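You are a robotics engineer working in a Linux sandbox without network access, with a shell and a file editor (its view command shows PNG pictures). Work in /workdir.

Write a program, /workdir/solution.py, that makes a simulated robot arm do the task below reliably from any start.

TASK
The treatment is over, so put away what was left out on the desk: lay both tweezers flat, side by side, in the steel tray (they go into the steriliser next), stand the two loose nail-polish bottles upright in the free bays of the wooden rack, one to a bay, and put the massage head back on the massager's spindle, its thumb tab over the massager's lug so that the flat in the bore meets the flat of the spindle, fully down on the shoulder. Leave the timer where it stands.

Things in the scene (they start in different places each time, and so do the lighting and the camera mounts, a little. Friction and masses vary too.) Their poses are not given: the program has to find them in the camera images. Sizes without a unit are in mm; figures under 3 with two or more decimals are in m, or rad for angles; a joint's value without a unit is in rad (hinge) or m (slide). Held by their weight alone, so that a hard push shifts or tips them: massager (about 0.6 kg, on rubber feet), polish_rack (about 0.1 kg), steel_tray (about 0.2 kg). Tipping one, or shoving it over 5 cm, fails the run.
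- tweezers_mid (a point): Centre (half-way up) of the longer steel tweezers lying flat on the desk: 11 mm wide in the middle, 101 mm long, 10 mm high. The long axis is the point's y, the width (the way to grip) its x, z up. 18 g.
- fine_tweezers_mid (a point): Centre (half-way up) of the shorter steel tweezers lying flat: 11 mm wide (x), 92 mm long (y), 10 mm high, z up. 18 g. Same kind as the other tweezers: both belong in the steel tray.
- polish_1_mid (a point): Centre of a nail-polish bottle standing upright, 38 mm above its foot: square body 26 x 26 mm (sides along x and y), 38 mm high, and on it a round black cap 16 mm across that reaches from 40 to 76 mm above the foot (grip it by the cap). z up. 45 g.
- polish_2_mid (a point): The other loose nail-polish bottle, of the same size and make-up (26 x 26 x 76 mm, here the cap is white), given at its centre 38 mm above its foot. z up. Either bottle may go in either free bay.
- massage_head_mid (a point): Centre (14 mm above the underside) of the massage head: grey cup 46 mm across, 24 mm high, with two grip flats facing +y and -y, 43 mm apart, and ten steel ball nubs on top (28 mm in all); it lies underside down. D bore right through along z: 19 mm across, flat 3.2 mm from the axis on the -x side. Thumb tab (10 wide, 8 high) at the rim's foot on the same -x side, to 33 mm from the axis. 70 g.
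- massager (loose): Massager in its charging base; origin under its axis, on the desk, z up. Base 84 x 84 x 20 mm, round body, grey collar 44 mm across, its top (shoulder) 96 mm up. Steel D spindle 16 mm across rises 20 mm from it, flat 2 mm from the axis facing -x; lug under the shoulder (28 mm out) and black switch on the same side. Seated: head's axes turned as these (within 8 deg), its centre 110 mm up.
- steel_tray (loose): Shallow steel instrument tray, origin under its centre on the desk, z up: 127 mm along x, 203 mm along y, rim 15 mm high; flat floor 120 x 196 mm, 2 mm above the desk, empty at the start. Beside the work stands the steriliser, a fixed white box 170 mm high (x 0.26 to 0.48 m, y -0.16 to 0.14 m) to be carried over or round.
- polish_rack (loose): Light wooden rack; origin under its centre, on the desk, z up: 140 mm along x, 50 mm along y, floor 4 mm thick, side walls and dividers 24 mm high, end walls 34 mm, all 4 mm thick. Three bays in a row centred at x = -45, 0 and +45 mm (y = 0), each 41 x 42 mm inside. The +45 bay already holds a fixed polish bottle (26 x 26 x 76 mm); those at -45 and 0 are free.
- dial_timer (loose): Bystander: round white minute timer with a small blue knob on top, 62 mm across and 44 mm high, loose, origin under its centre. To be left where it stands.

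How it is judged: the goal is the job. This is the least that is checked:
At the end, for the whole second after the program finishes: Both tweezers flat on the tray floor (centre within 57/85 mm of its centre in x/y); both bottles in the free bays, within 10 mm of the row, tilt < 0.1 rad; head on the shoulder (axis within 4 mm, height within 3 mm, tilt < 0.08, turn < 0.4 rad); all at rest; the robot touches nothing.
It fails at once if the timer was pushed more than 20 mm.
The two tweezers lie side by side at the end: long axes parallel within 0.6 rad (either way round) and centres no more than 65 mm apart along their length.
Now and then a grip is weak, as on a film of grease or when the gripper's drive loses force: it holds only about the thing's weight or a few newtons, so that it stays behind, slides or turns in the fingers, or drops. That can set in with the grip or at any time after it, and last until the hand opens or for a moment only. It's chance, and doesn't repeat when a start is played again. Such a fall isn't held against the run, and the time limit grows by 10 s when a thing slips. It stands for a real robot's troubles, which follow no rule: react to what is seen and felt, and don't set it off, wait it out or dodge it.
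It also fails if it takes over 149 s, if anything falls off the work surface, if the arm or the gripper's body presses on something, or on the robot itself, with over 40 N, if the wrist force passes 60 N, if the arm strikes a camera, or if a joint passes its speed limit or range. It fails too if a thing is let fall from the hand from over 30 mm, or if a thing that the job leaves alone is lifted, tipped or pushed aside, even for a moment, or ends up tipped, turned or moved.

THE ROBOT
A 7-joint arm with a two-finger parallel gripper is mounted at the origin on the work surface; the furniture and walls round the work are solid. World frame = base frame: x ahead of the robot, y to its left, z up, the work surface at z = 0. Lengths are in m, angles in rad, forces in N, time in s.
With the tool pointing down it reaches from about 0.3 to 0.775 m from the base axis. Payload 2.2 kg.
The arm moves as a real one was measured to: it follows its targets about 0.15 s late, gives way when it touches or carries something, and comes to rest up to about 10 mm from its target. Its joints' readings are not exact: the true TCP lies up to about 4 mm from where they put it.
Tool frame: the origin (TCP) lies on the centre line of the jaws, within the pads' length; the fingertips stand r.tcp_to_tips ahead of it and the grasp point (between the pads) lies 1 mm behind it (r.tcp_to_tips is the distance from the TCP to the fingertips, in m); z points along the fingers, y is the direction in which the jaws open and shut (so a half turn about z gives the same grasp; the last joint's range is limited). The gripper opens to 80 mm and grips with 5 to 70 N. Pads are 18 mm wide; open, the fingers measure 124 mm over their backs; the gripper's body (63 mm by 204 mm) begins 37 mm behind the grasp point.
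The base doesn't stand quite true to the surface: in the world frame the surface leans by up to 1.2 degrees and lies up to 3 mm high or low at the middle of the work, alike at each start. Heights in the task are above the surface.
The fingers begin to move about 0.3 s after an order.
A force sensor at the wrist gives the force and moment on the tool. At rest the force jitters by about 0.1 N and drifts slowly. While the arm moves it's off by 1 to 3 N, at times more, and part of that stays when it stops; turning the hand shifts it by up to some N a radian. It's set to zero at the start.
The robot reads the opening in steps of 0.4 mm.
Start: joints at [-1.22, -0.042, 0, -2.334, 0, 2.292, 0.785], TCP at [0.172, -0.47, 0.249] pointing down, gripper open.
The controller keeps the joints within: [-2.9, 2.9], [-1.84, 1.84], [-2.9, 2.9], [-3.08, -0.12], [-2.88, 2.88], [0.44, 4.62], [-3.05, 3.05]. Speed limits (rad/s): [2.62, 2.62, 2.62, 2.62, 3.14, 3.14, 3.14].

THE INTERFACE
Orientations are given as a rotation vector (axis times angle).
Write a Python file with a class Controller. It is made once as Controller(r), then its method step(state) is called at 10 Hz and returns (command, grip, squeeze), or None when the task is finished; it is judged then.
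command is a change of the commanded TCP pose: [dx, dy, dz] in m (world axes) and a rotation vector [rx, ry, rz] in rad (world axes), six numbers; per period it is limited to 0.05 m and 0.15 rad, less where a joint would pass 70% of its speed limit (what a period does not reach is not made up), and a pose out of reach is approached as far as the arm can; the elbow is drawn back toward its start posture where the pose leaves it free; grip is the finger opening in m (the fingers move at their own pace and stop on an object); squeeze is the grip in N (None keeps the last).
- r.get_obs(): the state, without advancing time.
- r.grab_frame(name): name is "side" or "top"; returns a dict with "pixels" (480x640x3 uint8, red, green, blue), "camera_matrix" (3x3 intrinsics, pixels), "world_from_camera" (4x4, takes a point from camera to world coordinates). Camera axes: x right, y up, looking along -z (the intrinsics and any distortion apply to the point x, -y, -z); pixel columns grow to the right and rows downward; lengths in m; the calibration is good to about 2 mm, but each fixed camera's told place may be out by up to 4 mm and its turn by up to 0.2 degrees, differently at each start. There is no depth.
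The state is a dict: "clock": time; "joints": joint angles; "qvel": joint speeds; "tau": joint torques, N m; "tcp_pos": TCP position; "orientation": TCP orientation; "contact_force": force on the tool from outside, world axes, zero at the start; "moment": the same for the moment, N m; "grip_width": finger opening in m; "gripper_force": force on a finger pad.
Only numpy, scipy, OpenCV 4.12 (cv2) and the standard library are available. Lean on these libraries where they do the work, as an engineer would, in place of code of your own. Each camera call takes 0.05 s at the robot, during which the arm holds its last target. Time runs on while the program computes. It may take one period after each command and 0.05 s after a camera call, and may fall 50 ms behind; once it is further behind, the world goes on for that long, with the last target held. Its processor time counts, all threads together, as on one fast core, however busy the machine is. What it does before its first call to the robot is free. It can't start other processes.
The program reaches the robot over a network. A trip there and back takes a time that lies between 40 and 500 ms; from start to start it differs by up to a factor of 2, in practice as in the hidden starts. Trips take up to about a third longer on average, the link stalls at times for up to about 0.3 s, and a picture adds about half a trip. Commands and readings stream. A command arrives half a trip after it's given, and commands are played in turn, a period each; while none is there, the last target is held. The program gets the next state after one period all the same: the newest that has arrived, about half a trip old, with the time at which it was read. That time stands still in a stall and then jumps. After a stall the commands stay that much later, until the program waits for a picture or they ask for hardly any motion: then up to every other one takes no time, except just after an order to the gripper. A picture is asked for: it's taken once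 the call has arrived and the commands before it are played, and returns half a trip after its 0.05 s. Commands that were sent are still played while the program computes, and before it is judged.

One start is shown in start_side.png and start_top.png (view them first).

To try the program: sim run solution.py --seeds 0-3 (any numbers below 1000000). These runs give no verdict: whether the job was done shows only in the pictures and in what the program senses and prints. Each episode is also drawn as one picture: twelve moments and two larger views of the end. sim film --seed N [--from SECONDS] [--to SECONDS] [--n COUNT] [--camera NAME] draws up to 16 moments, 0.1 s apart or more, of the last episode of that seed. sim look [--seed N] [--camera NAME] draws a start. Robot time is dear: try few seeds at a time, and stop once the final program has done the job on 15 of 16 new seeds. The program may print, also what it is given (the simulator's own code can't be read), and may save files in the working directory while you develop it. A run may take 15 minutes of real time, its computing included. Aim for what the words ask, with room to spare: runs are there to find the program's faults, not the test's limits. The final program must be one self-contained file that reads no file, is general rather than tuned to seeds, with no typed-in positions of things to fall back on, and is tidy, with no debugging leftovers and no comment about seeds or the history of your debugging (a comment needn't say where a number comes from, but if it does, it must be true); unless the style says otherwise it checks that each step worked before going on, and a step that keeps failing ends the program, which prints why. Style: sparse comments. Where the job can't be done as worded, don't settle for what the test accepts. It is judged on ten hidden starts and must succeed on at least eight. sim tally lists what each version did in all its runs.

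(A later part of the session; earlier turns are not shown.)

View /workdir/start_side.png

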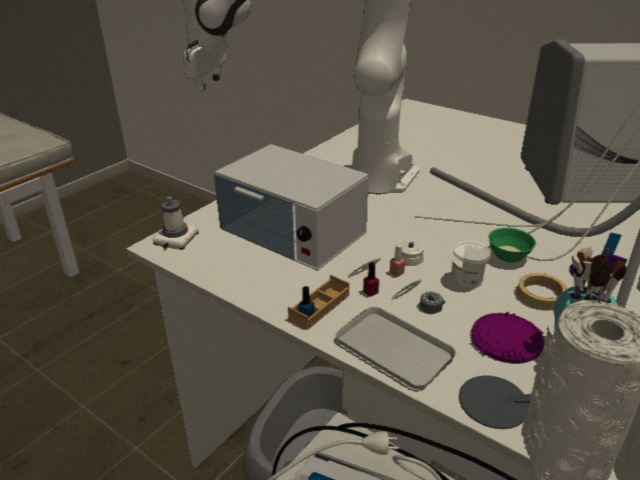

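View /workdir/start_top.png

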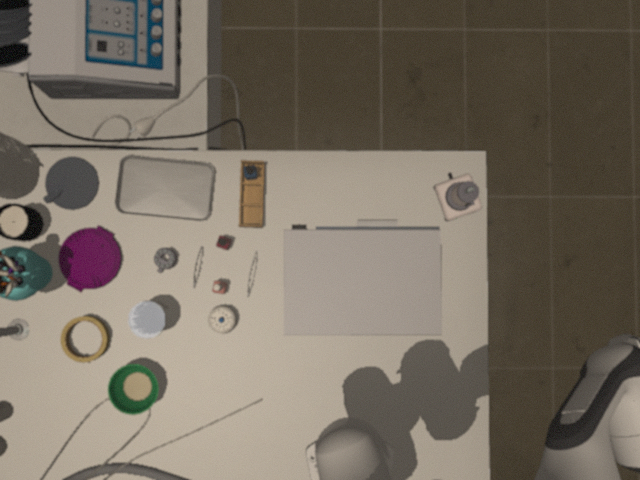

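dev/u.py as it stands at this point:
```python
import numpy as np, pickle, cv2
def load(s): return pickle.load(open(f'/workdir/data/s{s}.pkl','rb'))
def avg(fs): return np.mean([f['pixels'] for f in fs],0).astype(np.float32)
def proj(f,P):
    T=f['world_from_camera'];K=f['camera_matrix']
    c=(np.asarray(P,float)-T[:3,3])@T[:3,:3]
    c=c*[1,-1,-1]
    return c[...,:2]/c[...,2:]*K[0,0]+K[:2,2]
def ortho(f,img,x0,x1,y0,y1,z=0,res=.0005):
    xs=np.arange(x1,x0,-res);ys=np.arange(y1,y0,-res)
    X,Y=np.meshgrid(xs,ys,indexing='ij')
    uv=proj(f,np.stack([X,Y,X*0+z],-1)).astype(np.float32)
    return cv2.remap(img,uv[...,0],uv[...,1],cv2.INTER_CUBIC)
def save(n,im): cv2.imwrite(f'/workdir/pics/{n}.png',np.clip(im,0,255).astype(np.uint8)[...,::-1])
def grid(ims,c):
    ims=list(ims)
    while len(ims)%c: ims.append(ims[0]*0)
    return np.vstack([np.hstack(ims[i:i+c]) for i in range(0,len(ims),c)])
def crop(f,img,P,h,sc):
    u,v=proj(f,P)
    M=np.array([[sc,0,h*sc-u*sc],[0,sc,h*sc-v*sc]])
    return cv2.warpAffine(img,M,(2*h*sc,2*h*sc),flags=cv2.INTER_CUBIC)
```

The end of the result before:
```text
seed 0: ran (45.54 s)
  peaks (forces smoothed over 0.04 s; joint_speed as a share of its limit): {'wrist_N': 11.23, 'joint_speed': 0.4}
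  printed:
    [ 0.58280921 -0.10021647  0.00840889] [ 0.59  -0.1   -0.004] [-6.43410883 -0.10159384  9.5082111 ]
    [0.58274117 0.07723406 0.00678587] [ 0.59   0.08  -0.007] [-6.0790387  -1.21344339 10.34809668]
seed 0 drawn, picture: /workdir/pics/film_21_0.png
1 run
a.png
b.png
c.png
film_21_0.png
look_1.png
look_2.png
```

```bash
cd /workdir/dev; cat > plot.py <<'E'
import numpy as np,cv2
def plot(t,series,name,W=1800,H=220):
    rows=[]
    for lab,Y in series:
        Y=np.asarray(Y,float).reshape(len(t),-1);im=np.full((H,W,3),255,np.uint8);lo,hi=np.nanmin(Y),np.nanmax(Y);hi+=1e-9
        X=(t-t[0])/(t[-1]-t[0])*(W-60)+50
        for k in range(int(t[0])+1,int(t[-1])+1):
            x=int((k-t[0])/(t[-1]-t[0])*(W-60)+50);cv2.line(im,(x,0),(x,H),(230,230,230))
            if k%(2 if t[-1]-t[0]<70 else 5)==0: cv2.putText(im,str(k),(x,H-3),0,.35,(0,0,0))
        for v in np.linspace(lo,hi,5):
            y=int(H-15-(v-lo)/(hi-lo)*(H-30));cv2.line(im,(50,y),(W,y),(230,230,230));cv2.putText(im,'%.3g'%v,(0,y),0,.35,(0,0,0))
        for j in range(Y.shape[1]):
            cv2.polylines(im,[np.c_[X,H-15-(Y[:,j]-lo)/(hi-lo)*(H-30)].astype(np.int32)],False,[(0,0,255),(0,160,0),(255,0,0),(0,0,0)][j%4],1,cv2.LINE_AA)
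        cv2.putText(im,lab,(60,14),0,.5,(0,0,0));rows.append(im)
    cv2.imwrite(f'/workdir/pics/{name}.png',np.vstack(rows))
E
python3 -c "
from u import *;from plot import *
from scipy.spatial.transform import Rotation as R
log,pics=pickle.load(open('../data/exp1.pkl','rb'))
t=np.array([l[1]['clock'] for l in log]);P=np.array([l[1]['tcp_pos'] for l in log]);C=np.array([l[2] for l in log])
E=np.array([(R.from_rotvec(l[1]['orientation'])*R.from_rotvec(l[3]).inv()).as_rotvec() for l in log])
plot(t,[('cmd',C),('err mm',np.clip((P-C)*1e3,-15,15)),('rot err',np.clip(E,-.04,.04)),('F',[l[1]['contact_force'] for l in log]),('M',[l[1]['moment'] for l in log]),('w',[[l[1]['grip_width'],l[4]] for l in log])],'a')
np.set_printoptions(precision=2,suppress=True,linewidth=200)
for i,l in enumerate(log):
    if l[0]=='steps' and i%2==0 or l[0]=='touch' and i<260 and C[i,2]<.008: print(l[0],round(t[i],2),C[i]*1e3,P[i]*1e3,l[1]['contact_force'],l[1]['moment']*1e3)
save('b',grid([crop(p[2],p[2]['pixels'],p[3]['tcp_pos']+[0,0,.06],80,3) for p in pics]+[crop(p[1],p[1]['pixels'],p[3]['tcp_pos']+[0,0,.06],80,3) for p in pics[2:]],4)*1.3)
"
```

View /workdir/pics/a.png

View /workdir/pics/b.png

View /workdir/pics/film_21_0.png

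```text
steps 9.18 [592. -50.  80.] [584.14 -51.57  81.28] [-2.58 -1.    0.13] [-9.45 98.24 23.82]
steps 9.38 [592. -50.  80.] [585.01 -51.65  81.93] [-2.26 -0.93  0.23] [-15.18  91.97  19.25]
steps 9.57 [592. -50.  80.] [585.84 -51.55  82.51] [-2.39 -1.05 -0.17] [-13.25 110.61  21.12]
steps 9.78 [592. -50.  80.] [585.82 -51.55  82.46] [-2.55 -1.14  0.14] [-13.42 100.7   21.06]
steps 9.98 [594. -50.  80.] [585.8  -51.53  82.44] [-2.67 -1.06 -0.02] [-14.57 104.31  17.76]
steps 10.17 [594. -50.  80.] [586.4  -51.51  82.84] [-2.89 -0.58 -0.01] [ -9.07 104.67  15.65]
steps 10.38 [594. -50.  80.] [587.4  -51.47  83.45] [-2.29 -1.14  0.11] [-19.01 105.47  17.46]
steps 10.58 [594. -50.  80.] [587.3  -51.5   83.15] [-2.65 -1.1   0.04] [-18.02  99.1   18.74]
steps 10.78 [592. -50.  80.] [587.36 -51.5   83.18] [-2.35 -0.93 -0.  ] [ -9.79 103.76  18.59]
steps 10.98 [592. -50.  80.] [587.33 -51.55  83.13] [-2.38 -1.36  0.09] [-17.98  97.26  20.74]
steps 11.18 [592. -50.  80.] [587.28 -51.68  83.02] [-2.66 -1.16 -0.21] [-14.34 102.44  23.88]
steps 11.38 [592. -50.  80.] [587.26 -51.61  82.98] [-2.69 -1.13 -0.06] [-18.64 114.09   8.51]
steps 11.57 [590. -50.  80.] [587.25 -51.63  82.97] [-2.44 -0.93  0.04] [ -9.32 108.17  18.92]
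steps 11.78 [590. -50.  80.] [587.19 -51.7   82.91] [-2.09 -1.16  0.  ] [-15.31 100.48  14.67]
steps 11.98 [590. -50.  80.] [587.04 -51.79  82.81] [-2.22 -0.97  0.09] [-12.5 103.   19.1]
steps 12.17 [590. -50.  80.] [587.04 -51.74  82.8 ] [-2.43 -1.02 -0.08] [-6.81 97.01 13.49]
steps 12.38 [590. -48.  80.] [587.04 -51.74  82.79] [-2.37 -0.68 -0.01] [-11.68 102.23  20.43]
steps 12.58 [590. -48.  80.] [587.09 -50.71  82.77] [-2.33 -0.8  -0.09] [-12.47  95.58  21.84]
steps 12.78 [590. -48.  80.] [587.14 -49.3   82.72] [-2.57 -0.88 -0.08] [ 2.23 96.28 21.59]
steps 12.98 [590. -48.  80.] [587.08 -49.87  82.7 ] [-2.29 -1.02  0.01] [-21.59  95.1   23.21]
steps 13.18 [590. -46.  80.] [587.1  -49.78  82.7 ] [-2.36 -1.02 -0.01] [-15.39  97.7   17.98]
steps 13.38 [590. -46.  80.] [587.13 -48.73  82.66] [-2.25 -1.03 -0.23] [-15.57 109.23  17.88]
steps 13.58 [590. -46.  80.] [587.19 -47.33  82.62] [-2.51 -0.71  0.15] [ -2.33 101.02  22.29]
steps 13.78 [590. -46.  80.] [587.14 -47.9   82.61] [-2.54 -1.06  0.09] [-14.03 104.8   15.84]
steps 13.98 [590. -48.  80.] [587.14 -47.82  82.6 ] [-2.76 -0.99  0.34] [-10.81  99.06  21.24]
steps 14.18 [590. -48.  80.] [587.05 -48.84  82.59] [-2.52 -0.79  0.26] [-11.63 100.46  18.43]
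steps 14.38 [590. -48.  80.] [586.95 -49.96  82.59] [-2.53 -0.95  0.24] [ -6.94 105.24  20.85]
steps 14.58 [590. -48.  80.] [586.96 -49.93  82.59] [-2.34 -0.71 -0.19] [-13.22  96.98  22.72]
steps 14.78 [590. -50.  80.] [586.96 -49.91  82.58] [-2.33 -1.03 -0.  ] [-16.38 103.94  22.16]
steps 14.98 [590. -50.  80.] [586.89 -50.63  82.58] [-2.63 -0.7   0.03] [ -8.61 102.18  23.32]
steps 15.18 [590. -50.  80.] [586.79 -51.79  82.57] [-2.62 -0.7   0.1 ] [  6.24 102.23  19.97]
steps 15.38 [590. -50.  80.] [586.79 -51.77  82.57] [-2.45 -0.96  0.06] [ -3.22 106.27  23.34]
touch 19.08 [ 590. -100.    8.] [ 582.77 -100.23   16.14] [-2.56 -1.42 -0.16] [-9.1  93.46 18.27]
touch 19.18 [ 590. -100.    7.] [ 582.77 -100.22   15.15] [-2.56 -0.74  0.31] [ 1.78 85.89 14.88]
touch 19.28 [ 590. -100.    6.] [ 582.77 -100.23   14.08] [-2.87 -0.93  0.03] [ 0.62 88.05 15.26]
touch 19.38 [ 590. -100.    5.] [ 582.77 -100.21   13.08] [-2.66 -0.9   0.05] [-3.8  91.92 18.48]
touch 19.48 [ 590. -100.    4.] [ 582.77 -100.22   12.1 ] [-2.68 -0.92 -0.32] [-2.84 94.44 19.13]
touch 19.58 [ 590. -100.    3.] [ 582.77 -100.21   11.1 ] [-2.1  -0.84 -0.01] [10.94 83.18 13.89]
touch 19.68 [ 590. -100.    2.] [ 582.77 -100.22   10.2 ] [-2.48 -0.92 -0.17] [ 1.71 92.88 19.84]
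touch 19.77 [ 590. -100.    1.] [ 582.79 -100.2     9.22] [-2.55 -0.95  0.22] [ 5.72 92.38 19.48]
touch 19.88 [ 590. -100.   -0.] [ 582.86 -100.24    8.57] [-3.73 -1.1   2.35] [ 33.63 271.72  15.7 ]
touch 19.98 [ 590. -100.   -1.] [ 582.89 -100.22    8.56] [-4.72 -0.69  4.03] [ 71.78 575.75   2.56]
touch 20.08 [ 590. -100.   -2.] [ 582.88 -100.22    8.54] [-5.   -0.48  4.09] [ 74.27 604.48   1.7 ]
touch 20.18 [ 590. -100.   -3.] [ 582.88 -100.21    8.53] [-5.03 -0.39  5.16] [ 80.34 680.21  -2.52]
touch 20.28 [ 590. -100.   -4.] [ 582.87 -100.22    8.5 ] [-5.6  -0.57  6.36] [ 89.12 742.2  -10.54]
touch 20.38 [ 590. -100.   -4.] [ 582.84 -100.22    8.46] [-5.66 -0.44  7.15] [ 94.66 799.41  -6.  ]
touch 20.48 [ 590. -100.   -4.] [ 582.84 -100.21    8.45] [-5.83 -0.27  8.26] [101.57 871.97  -2.43]
touch 20.58 [ 590. -100.   -4.] [ 582.82 -100.22    8.42] [-6.08 -0.27  9.23] [106.96 946.37  -1.75]
touch 20.68 [ 590. -100.   -4.] [ 582.82 -100.22    8.42] [-6.33 -0.22  9.43] [117.87 960.47 -11.79]
touch 20.78 [ 590. -100.   -4.] [ 582.82 -100.2     8.42] [-6.42 -0.28  9.38] [119.63 963.58  -4.94]
touch 20.88 [ 590. -100.   -4.] [ 582.82 -100.21    8.42] [-6.42 -0.3   9.63] [116.4  962.72 -10.05]
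touch 20.98 [ 590. -100.   -4.] [ 582.83 -100.2     8.42] [-6.34 -0.21  9.37] [118.63 962.97  -7.36]
touch 21.08 [ 590. -100.   -4.] [ 582.82 -100.21    8.42] [-6.38 -0.34  9.35] [114.21 955.75  -2.59]
touch 26.28 [590.  80.   8.] [583.73  77.45  15.84] [-2.68 -0.75  0.11] [-21.66 102.75  19.42]
touch 26.38 [590.  80.   7.] [583.31  77.38  15.05] [-2.12 -1.49  0.26] [-22.06 100.21  24.37]
touch 26.48 [590.  80.   6.] [582.97  77.32  14.17] [-2.59 -1.31  0.11] [-26.86  99.16  15.85]
touch 26.58 [590.  80.   5.] [582.8   77.29  13.22] [-2.67 -1.09  0.21] [-16.56 100.6   16.48]
touch 26.68 [590.  80.   4.] [582.77  77.27  12.29] [-2.72 -0.71  0.09] [-14.68  95.96  25.25]
touch 26.78 [590.  80.   3.] [582.74  77.26  11.26] [-2.54 -1.5   0.15] [-18.37  96.41  20.1 ]
touch 26.88 [590.  80.   2.] [582.74  77.27  10.31] [-2.72 -1.03  0.16] [-16.34  96.34  20.3 ]
touch 26.92 [590.  80.   1.] [582.74  77.26   9.87] [-2.44 -0.84 -0.05] [-20.72  87.54  22.17]
touch 26.92 [590.  80.  -0.] [582.74  77.26   9.87] [-2.44 -0.84 -0.05] [-20.72  87.54  22.17]
touch 27.17 [590.  80.  -1.] [582.76  77.24   7.4 ] [-2.66 -1.22  0.14] [-19.36 100.44  14.3 ]
touch 27.28 [590.  80.  -2.] [582.86  77.25   7.  ] [-4.87 -1.2   3.65] [-119.51  683.46    5.07]
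```

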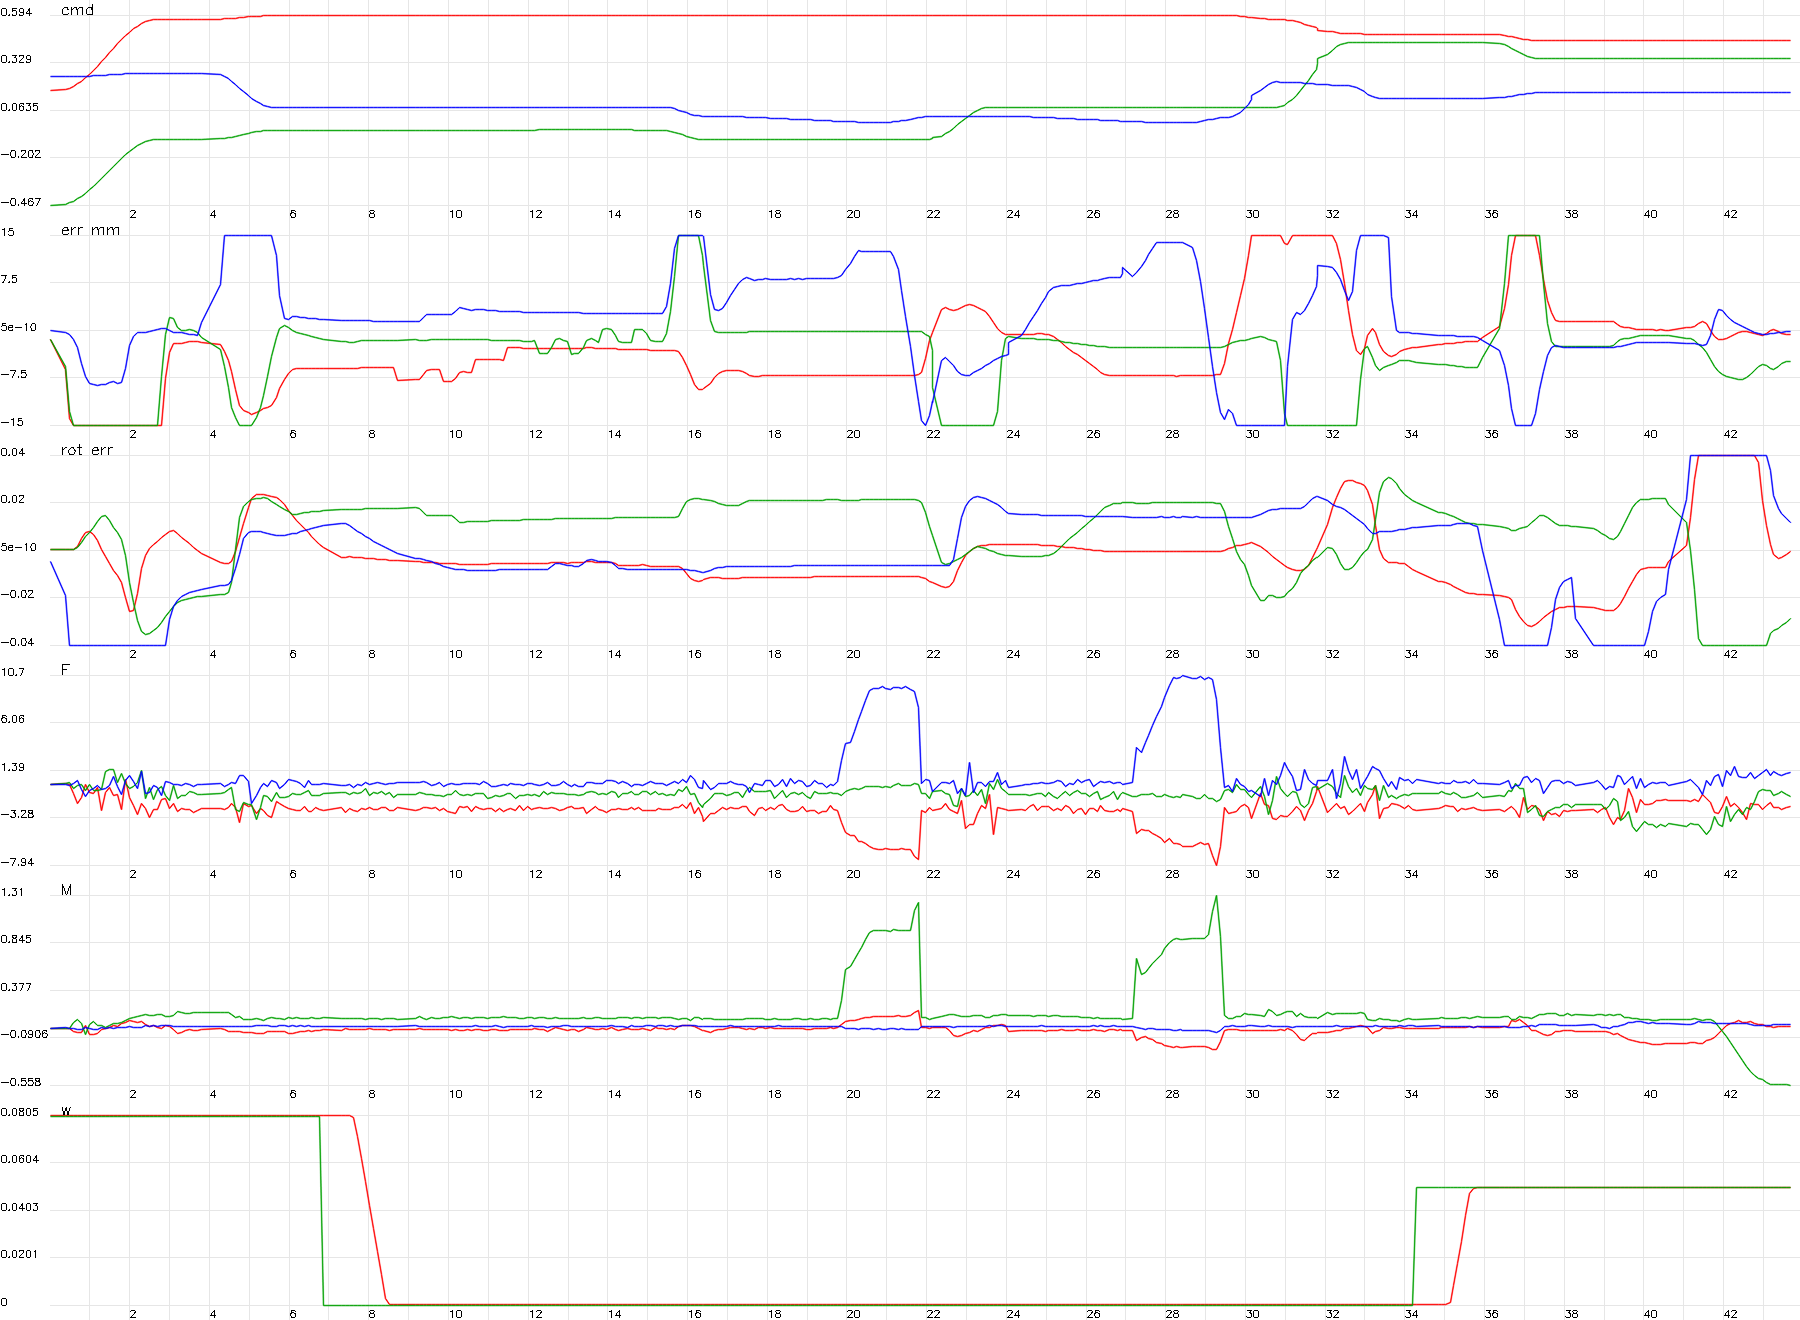

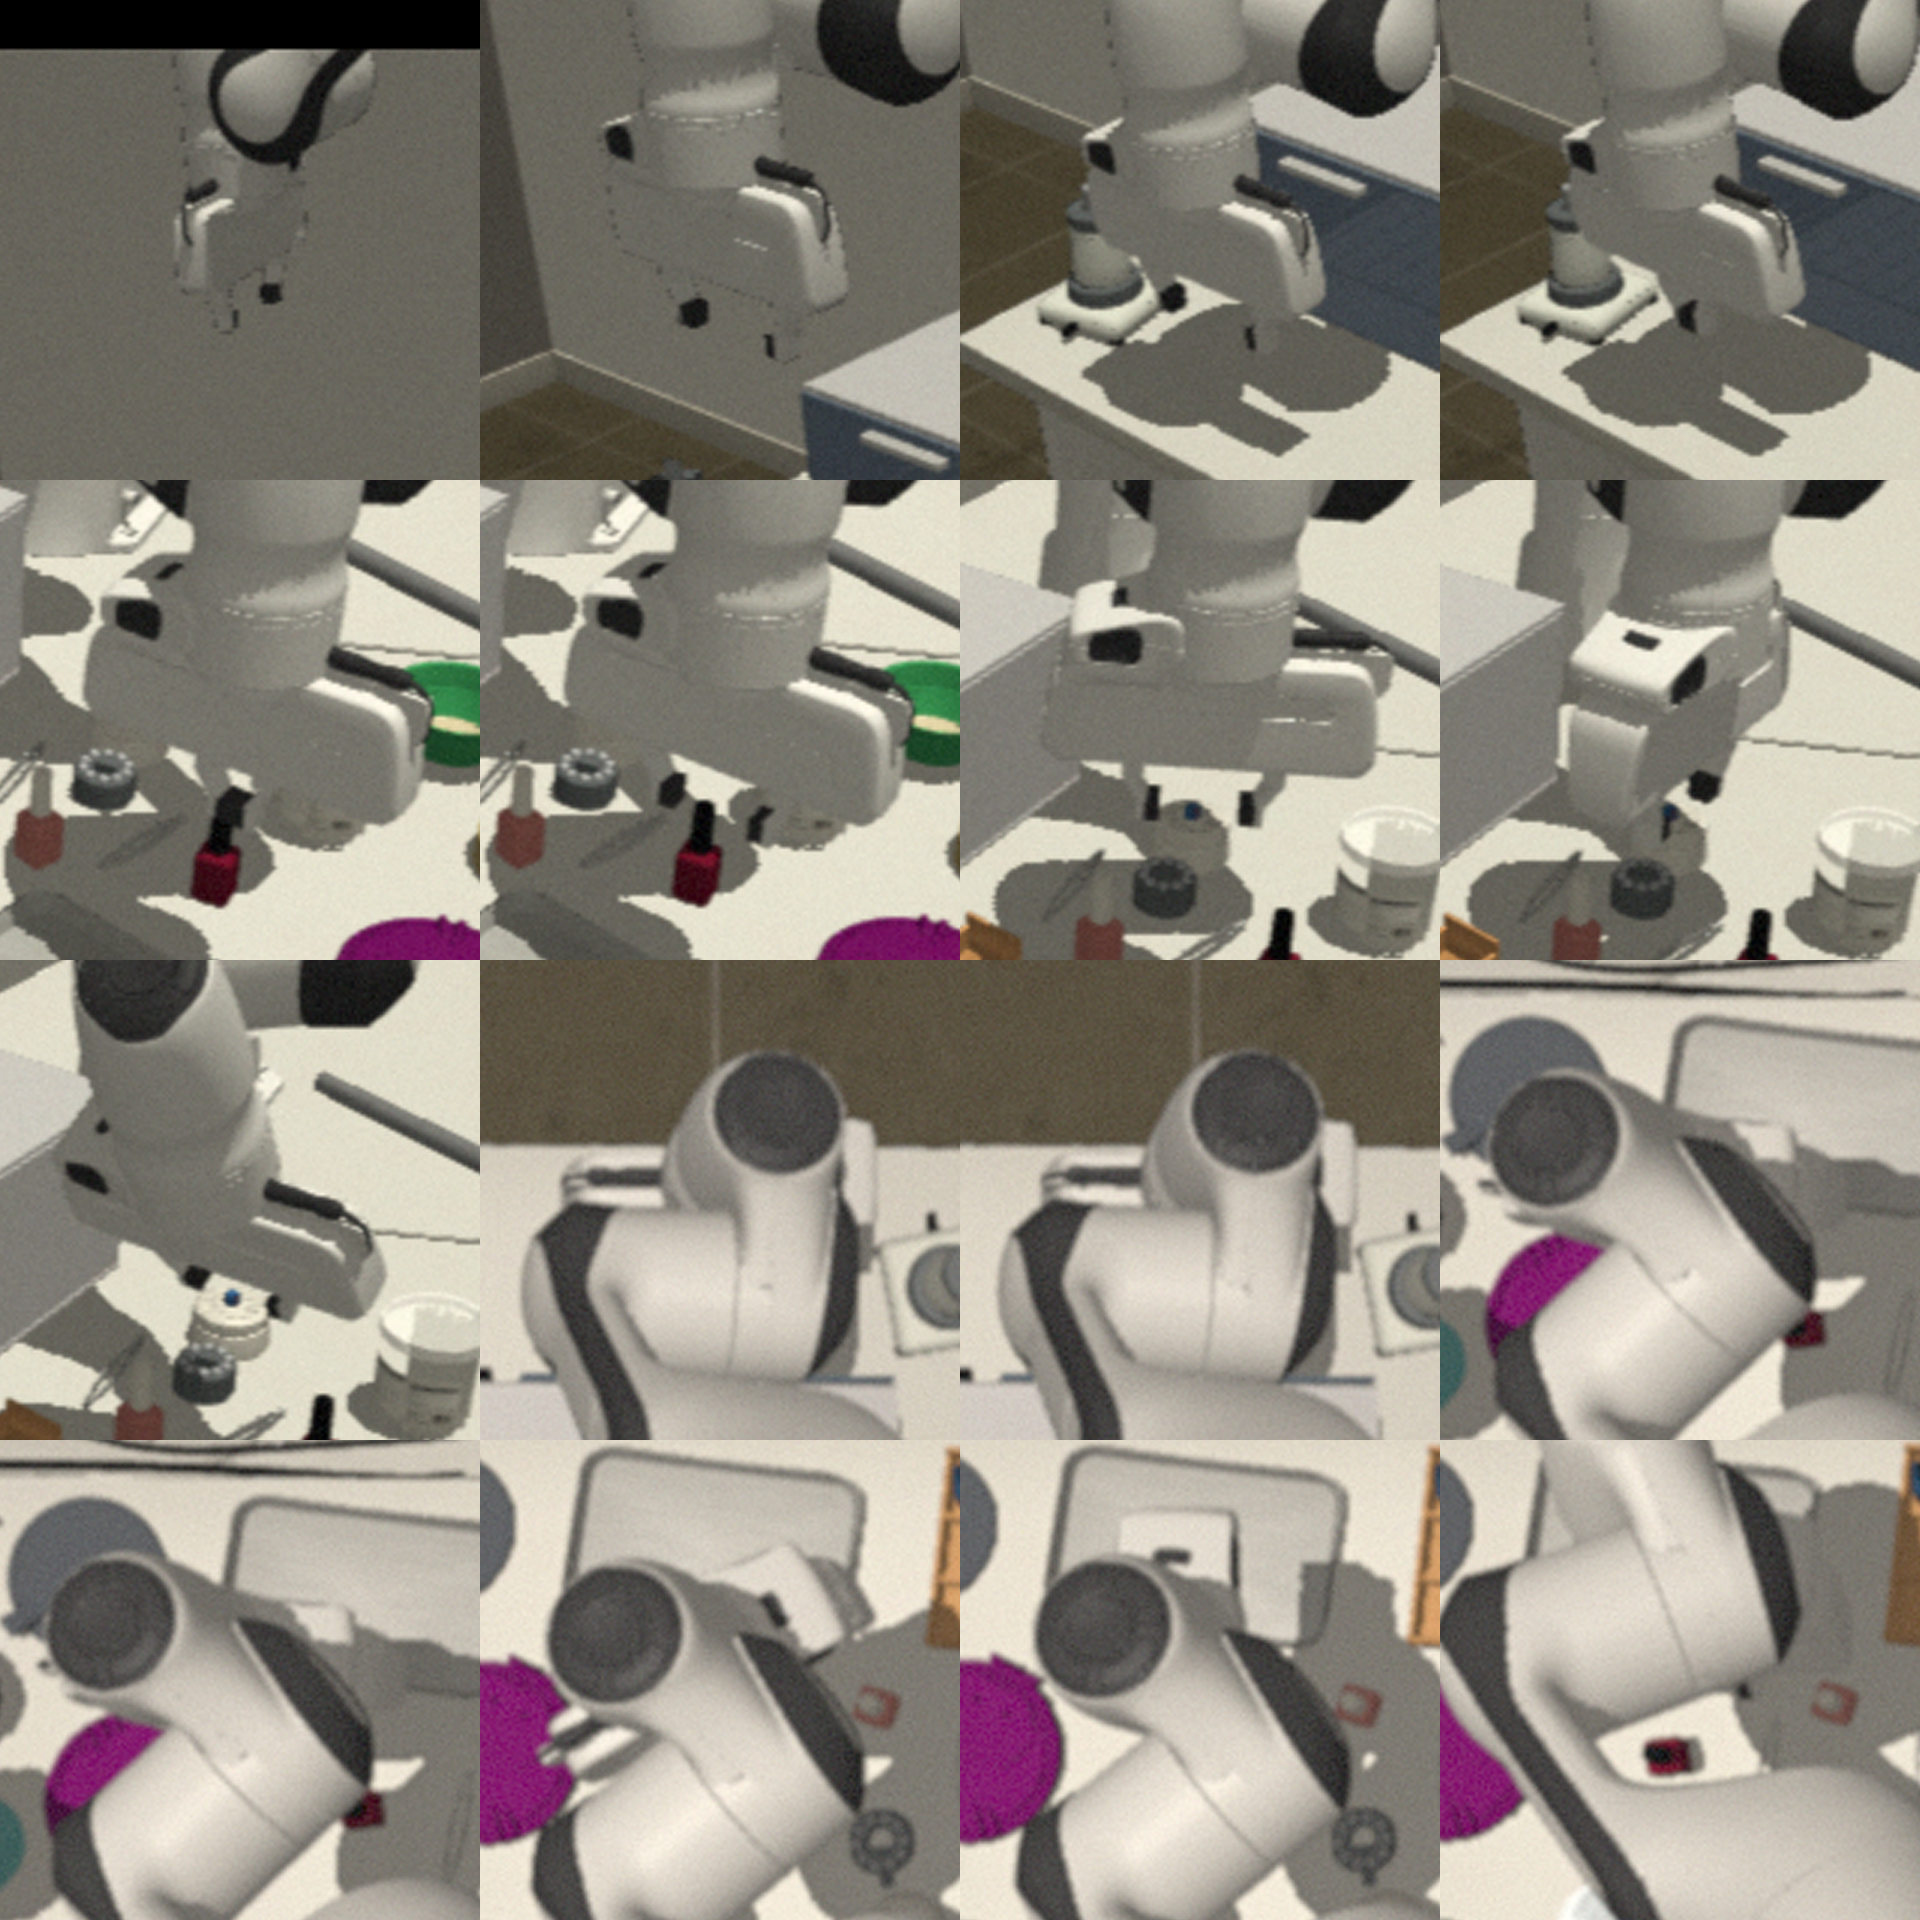

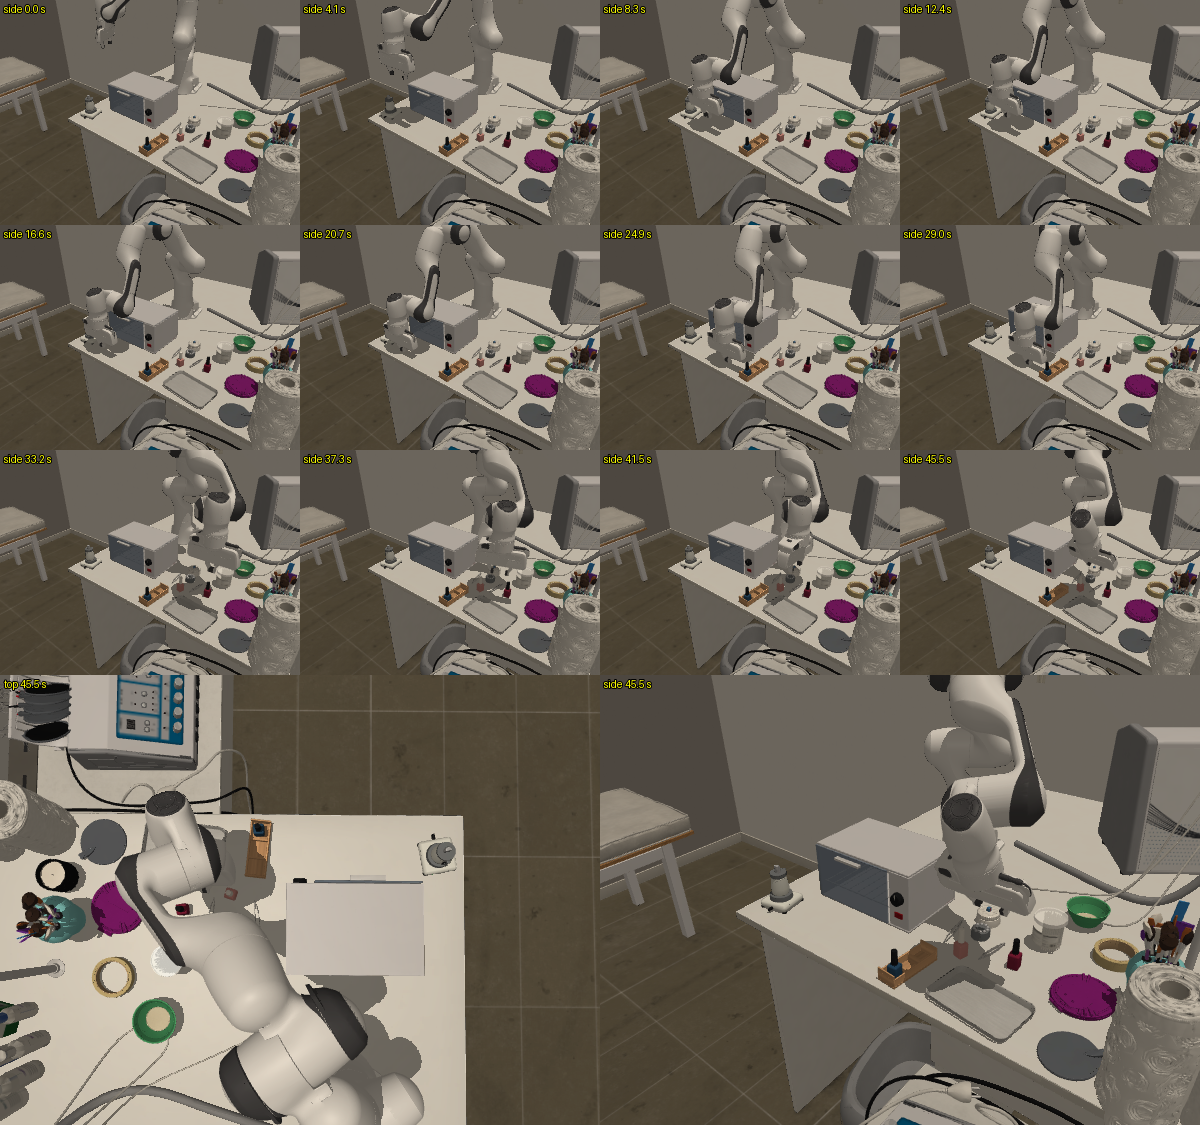

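```bash
cd /workdir/dev; cat > kin.py <<'E'
import numpy as np
from scipy.spatial.transform import Rotation as R
DH=[(0,.333,0),(0,0,-np.pi/2),(0,.316,np.pi/2),(.0825,0,np.pi/2),(-.0825,.384,-np.pi/2),(0,0,np.pi/2),(.088,0,np.pi/2)]
def fk(q,L=.2104):
    T=np.eye(4);Z=[];O=[]
    for (a,d,al),t in zip(DH,q):
        c,s,ca,sa=np.cos(t),np.sin(t),np.cos(al),np.sin(al)
        T=T@np.array([[c,-s,0,a],[s*ca,c*ca,-sa,-sa*d],[s*sa,c*sa,ca,ca*d],[0,0,0,1]]);Z.append(T[:3,2]);O.append(T[:3,3])
    p=T[:3,3]+L*T[:3,2];Z=np.array(Z)
    return p,R.from_matrix(T[:3,:3])*R.from_euler('z',-np.pi/4),np.vstack([np.cross(Z,p-np.array(O)).T,Z.T])
E
python3 -c "
from u import *;from plot import *;from kin import *
np.set_printoptions(precision=4,suppress=True,linewidth=200)
log,pics=pickle.load(open('../data/exp1.pkl','rb'))
for l in log[::60]:
    p,r,J=fk(l[1]['joints']);print(p-l[1]['tcp_pos'],(r.inv()*R.from_rotvec(l[1]['orientation'])).as_rotvec(),l[1]['joints'])
t=np.arange(len(log))*.1;E=[];Q=[]
for i,l in enumerate(log):
    p,r,J=fk(l[1]['joints']);a=log[max(i-4,0)];b=log[max(i-5,0)]
    e=np.r_[l[1]['tcp_pos']-(a[2]+b[2])/2,(R.from_rotvec(l[1]['orientation'])*R.concatenate([R.from_rotvec(a[3]),R.from_rotvec(b[3])]).mean().inv()).as_rotvec()]
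    E.append(np.linalg.pinv(J)@e);Q.append(l[1]['qvel'])
E=np.array(E);Q=np.array(Q)
plot(t,[('j%d'%(j+1),np.c_[np.clip(E[:,j]*1e3,-40,40),np.clip(Q[:,j]*200,-20,20)]) for j in range(7)],'a')
"
```

View /workdir/pics/a.png

```text
[ 0.     -0.      0.0008] [ 0. -0.  0.] [-1.2201 -0.0426  0.0001 -2.3373 -0.      2.2922  0.7854]
[ 0.     -0.      0.0008] [0. 0. 0.] [-0.1899  0.4997  0.1004 -2.0676 -0.0818  2.5471  0.7428]
[0.     0.     0.0008] [0. 0. 0.] [-0.1081  0.5009  0.0257 -2.0595 -0.0331  2.5472  0.7331]
[0.     0.     0.0008] [0. 0. 0.] [-0.1592  0.6646 -0.0093 -2.0068 -0.0189  2.6524  0.6421]
[ 0.     -0.      0.0008] [ 0. -0.  0.] [ 0.1134  0.6387  0.0175 -2.0219 -0.0189  2.6593  0.9151]
[-0.      0.      0.0008] [ 0. -0.  0.] [ 0.1306  0.2148  0.0167 -2.0909 -0.0185  2.3141  0.9274]
[0.     0.     0.0008] [ 0. -0.  0.] [ 0.5925  0.3089  0.0669 -2.1272 -0.0495  2.4122  0.9409]
```

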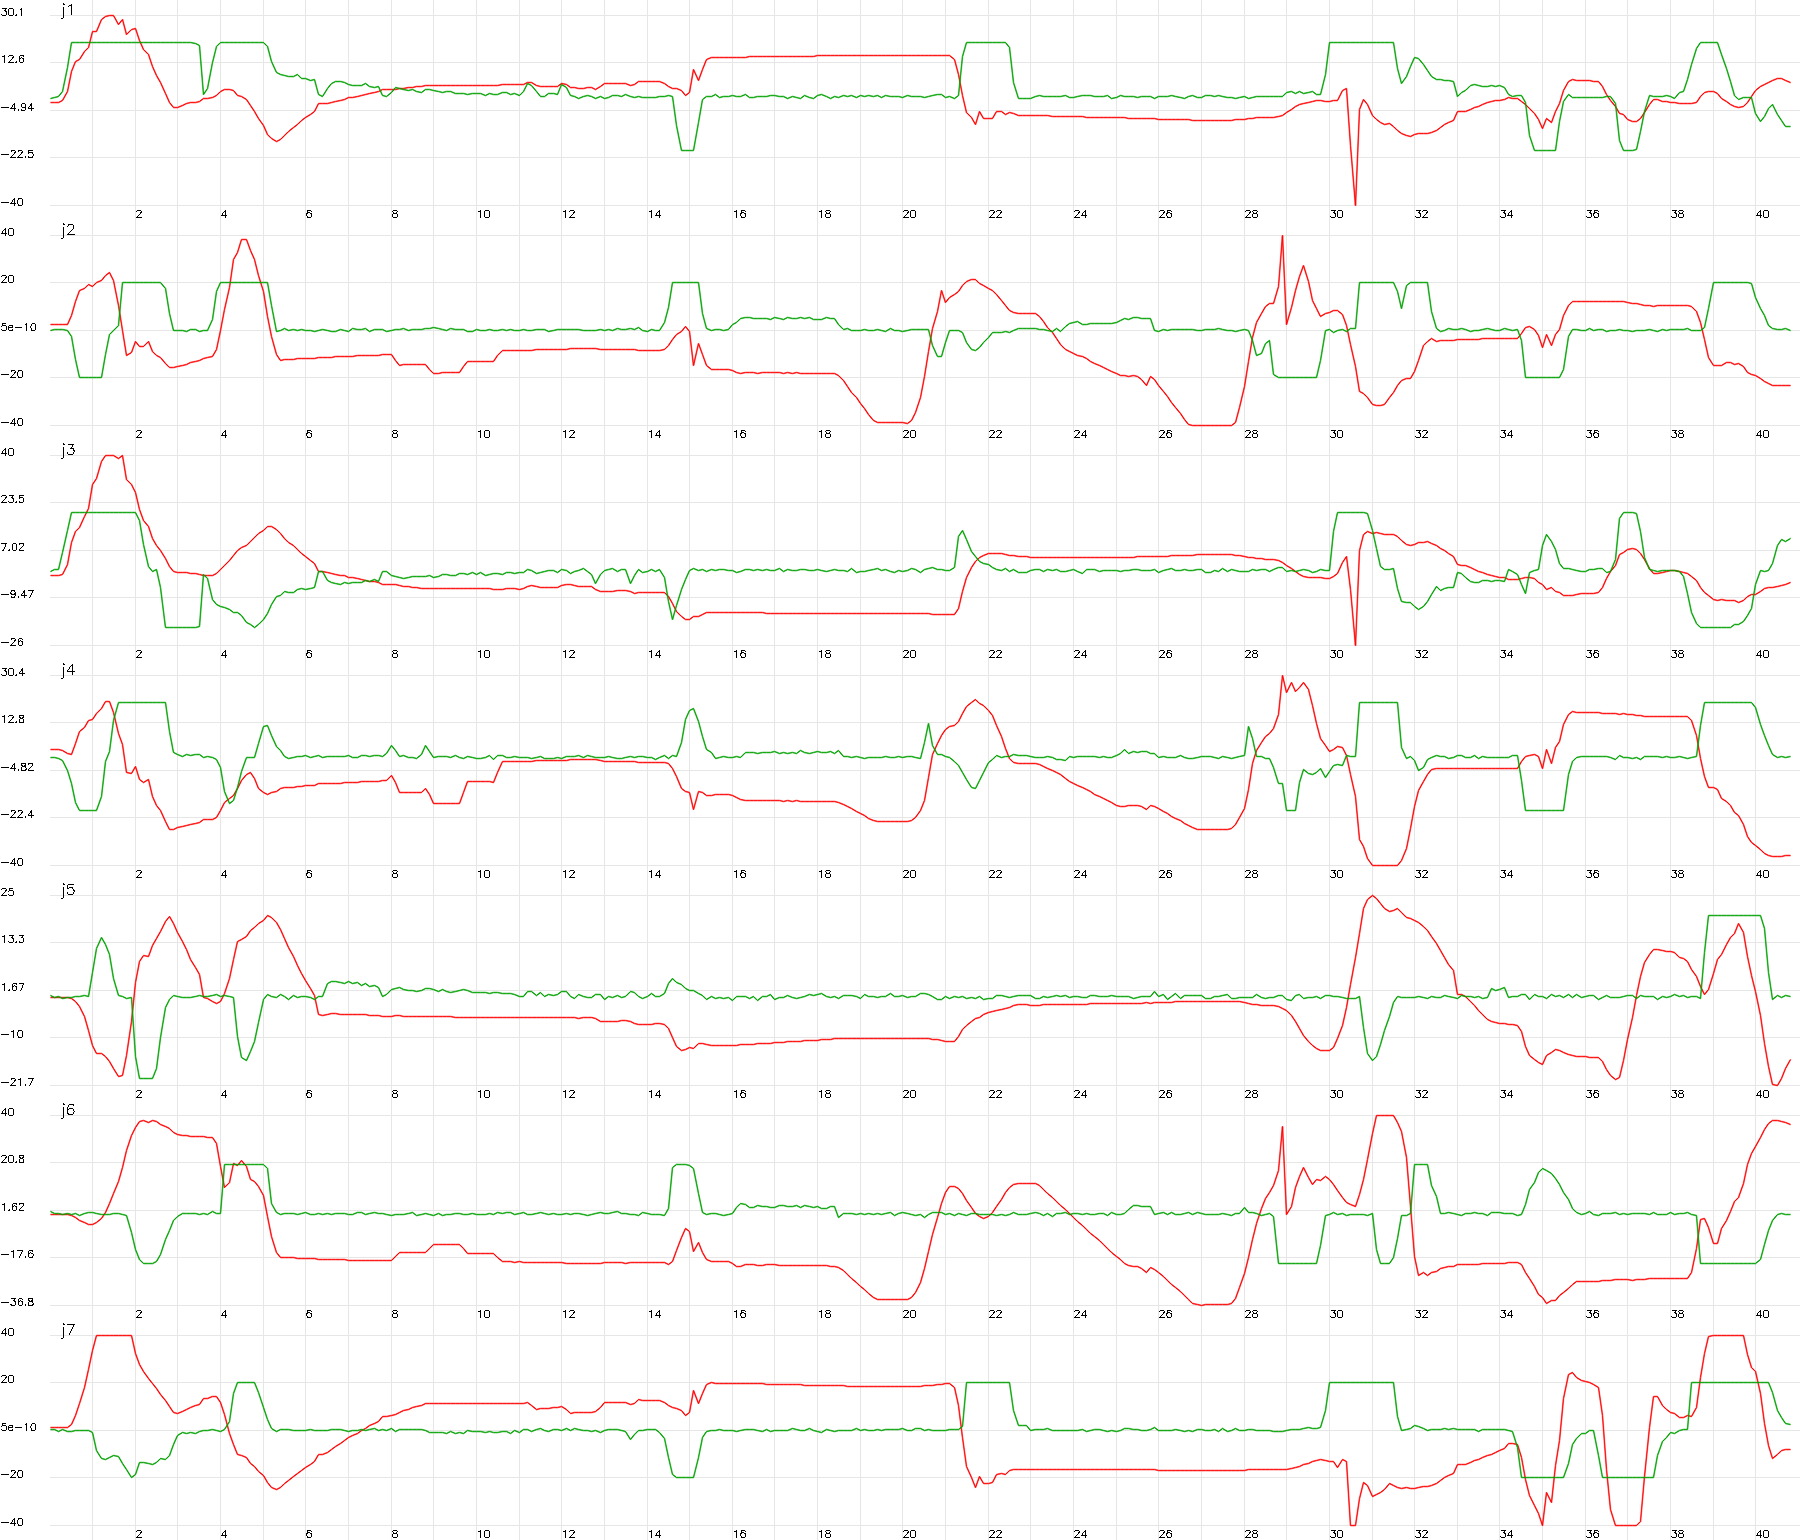

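```bash
cd /workdir/dev; cat > id1.py <<'E'
from u import *;from plot import *;from kin import *
np.set_printoptions(precision=4,suppress=True,linewidth=200)
log,pics=pickle.load(open('../data/exp1.pkl','rb'))
t=np.arange(len(log))*.1;E=[];Q=[]
Kq=np.diag([40,30,50,25,35,25,10.]);Kx=np.diag([750,750,750,15,15,15.])
for i,l in enumerate(log):
    p,r,J=fk(l[1]['joints'],.2112);a=log[max(i-3,0)];b=log[max(i-4,0)]
    e=np.r_[l[1]['tcp_pos']-(a[2]+b[2])/2,(R.from_rotvec(l[1]['orientation'])*R.concatenate([R.from_rotvec(a[3]),R.from_rotvec(b[3])]).mean().inv()).as_rotvec()]
    Jf=fk(l[1]['joints'],.107)[2]
    E.append(-(Jf.T@Kx@Jf+Kq)@np.linalg.pinv(J)@e);Q.append(l[1]['qvel'])
E=np.array(E);Q=np.array(Q)
plot(t,[('j%d'%(j+1),np.c_[np.clip(E[:,j],-3,3),np.clip(Q[:,j]*20,-1,1)]) for j in range(7)],'a')
E
python3 id1.py
```

View /workdir/pics/a.png

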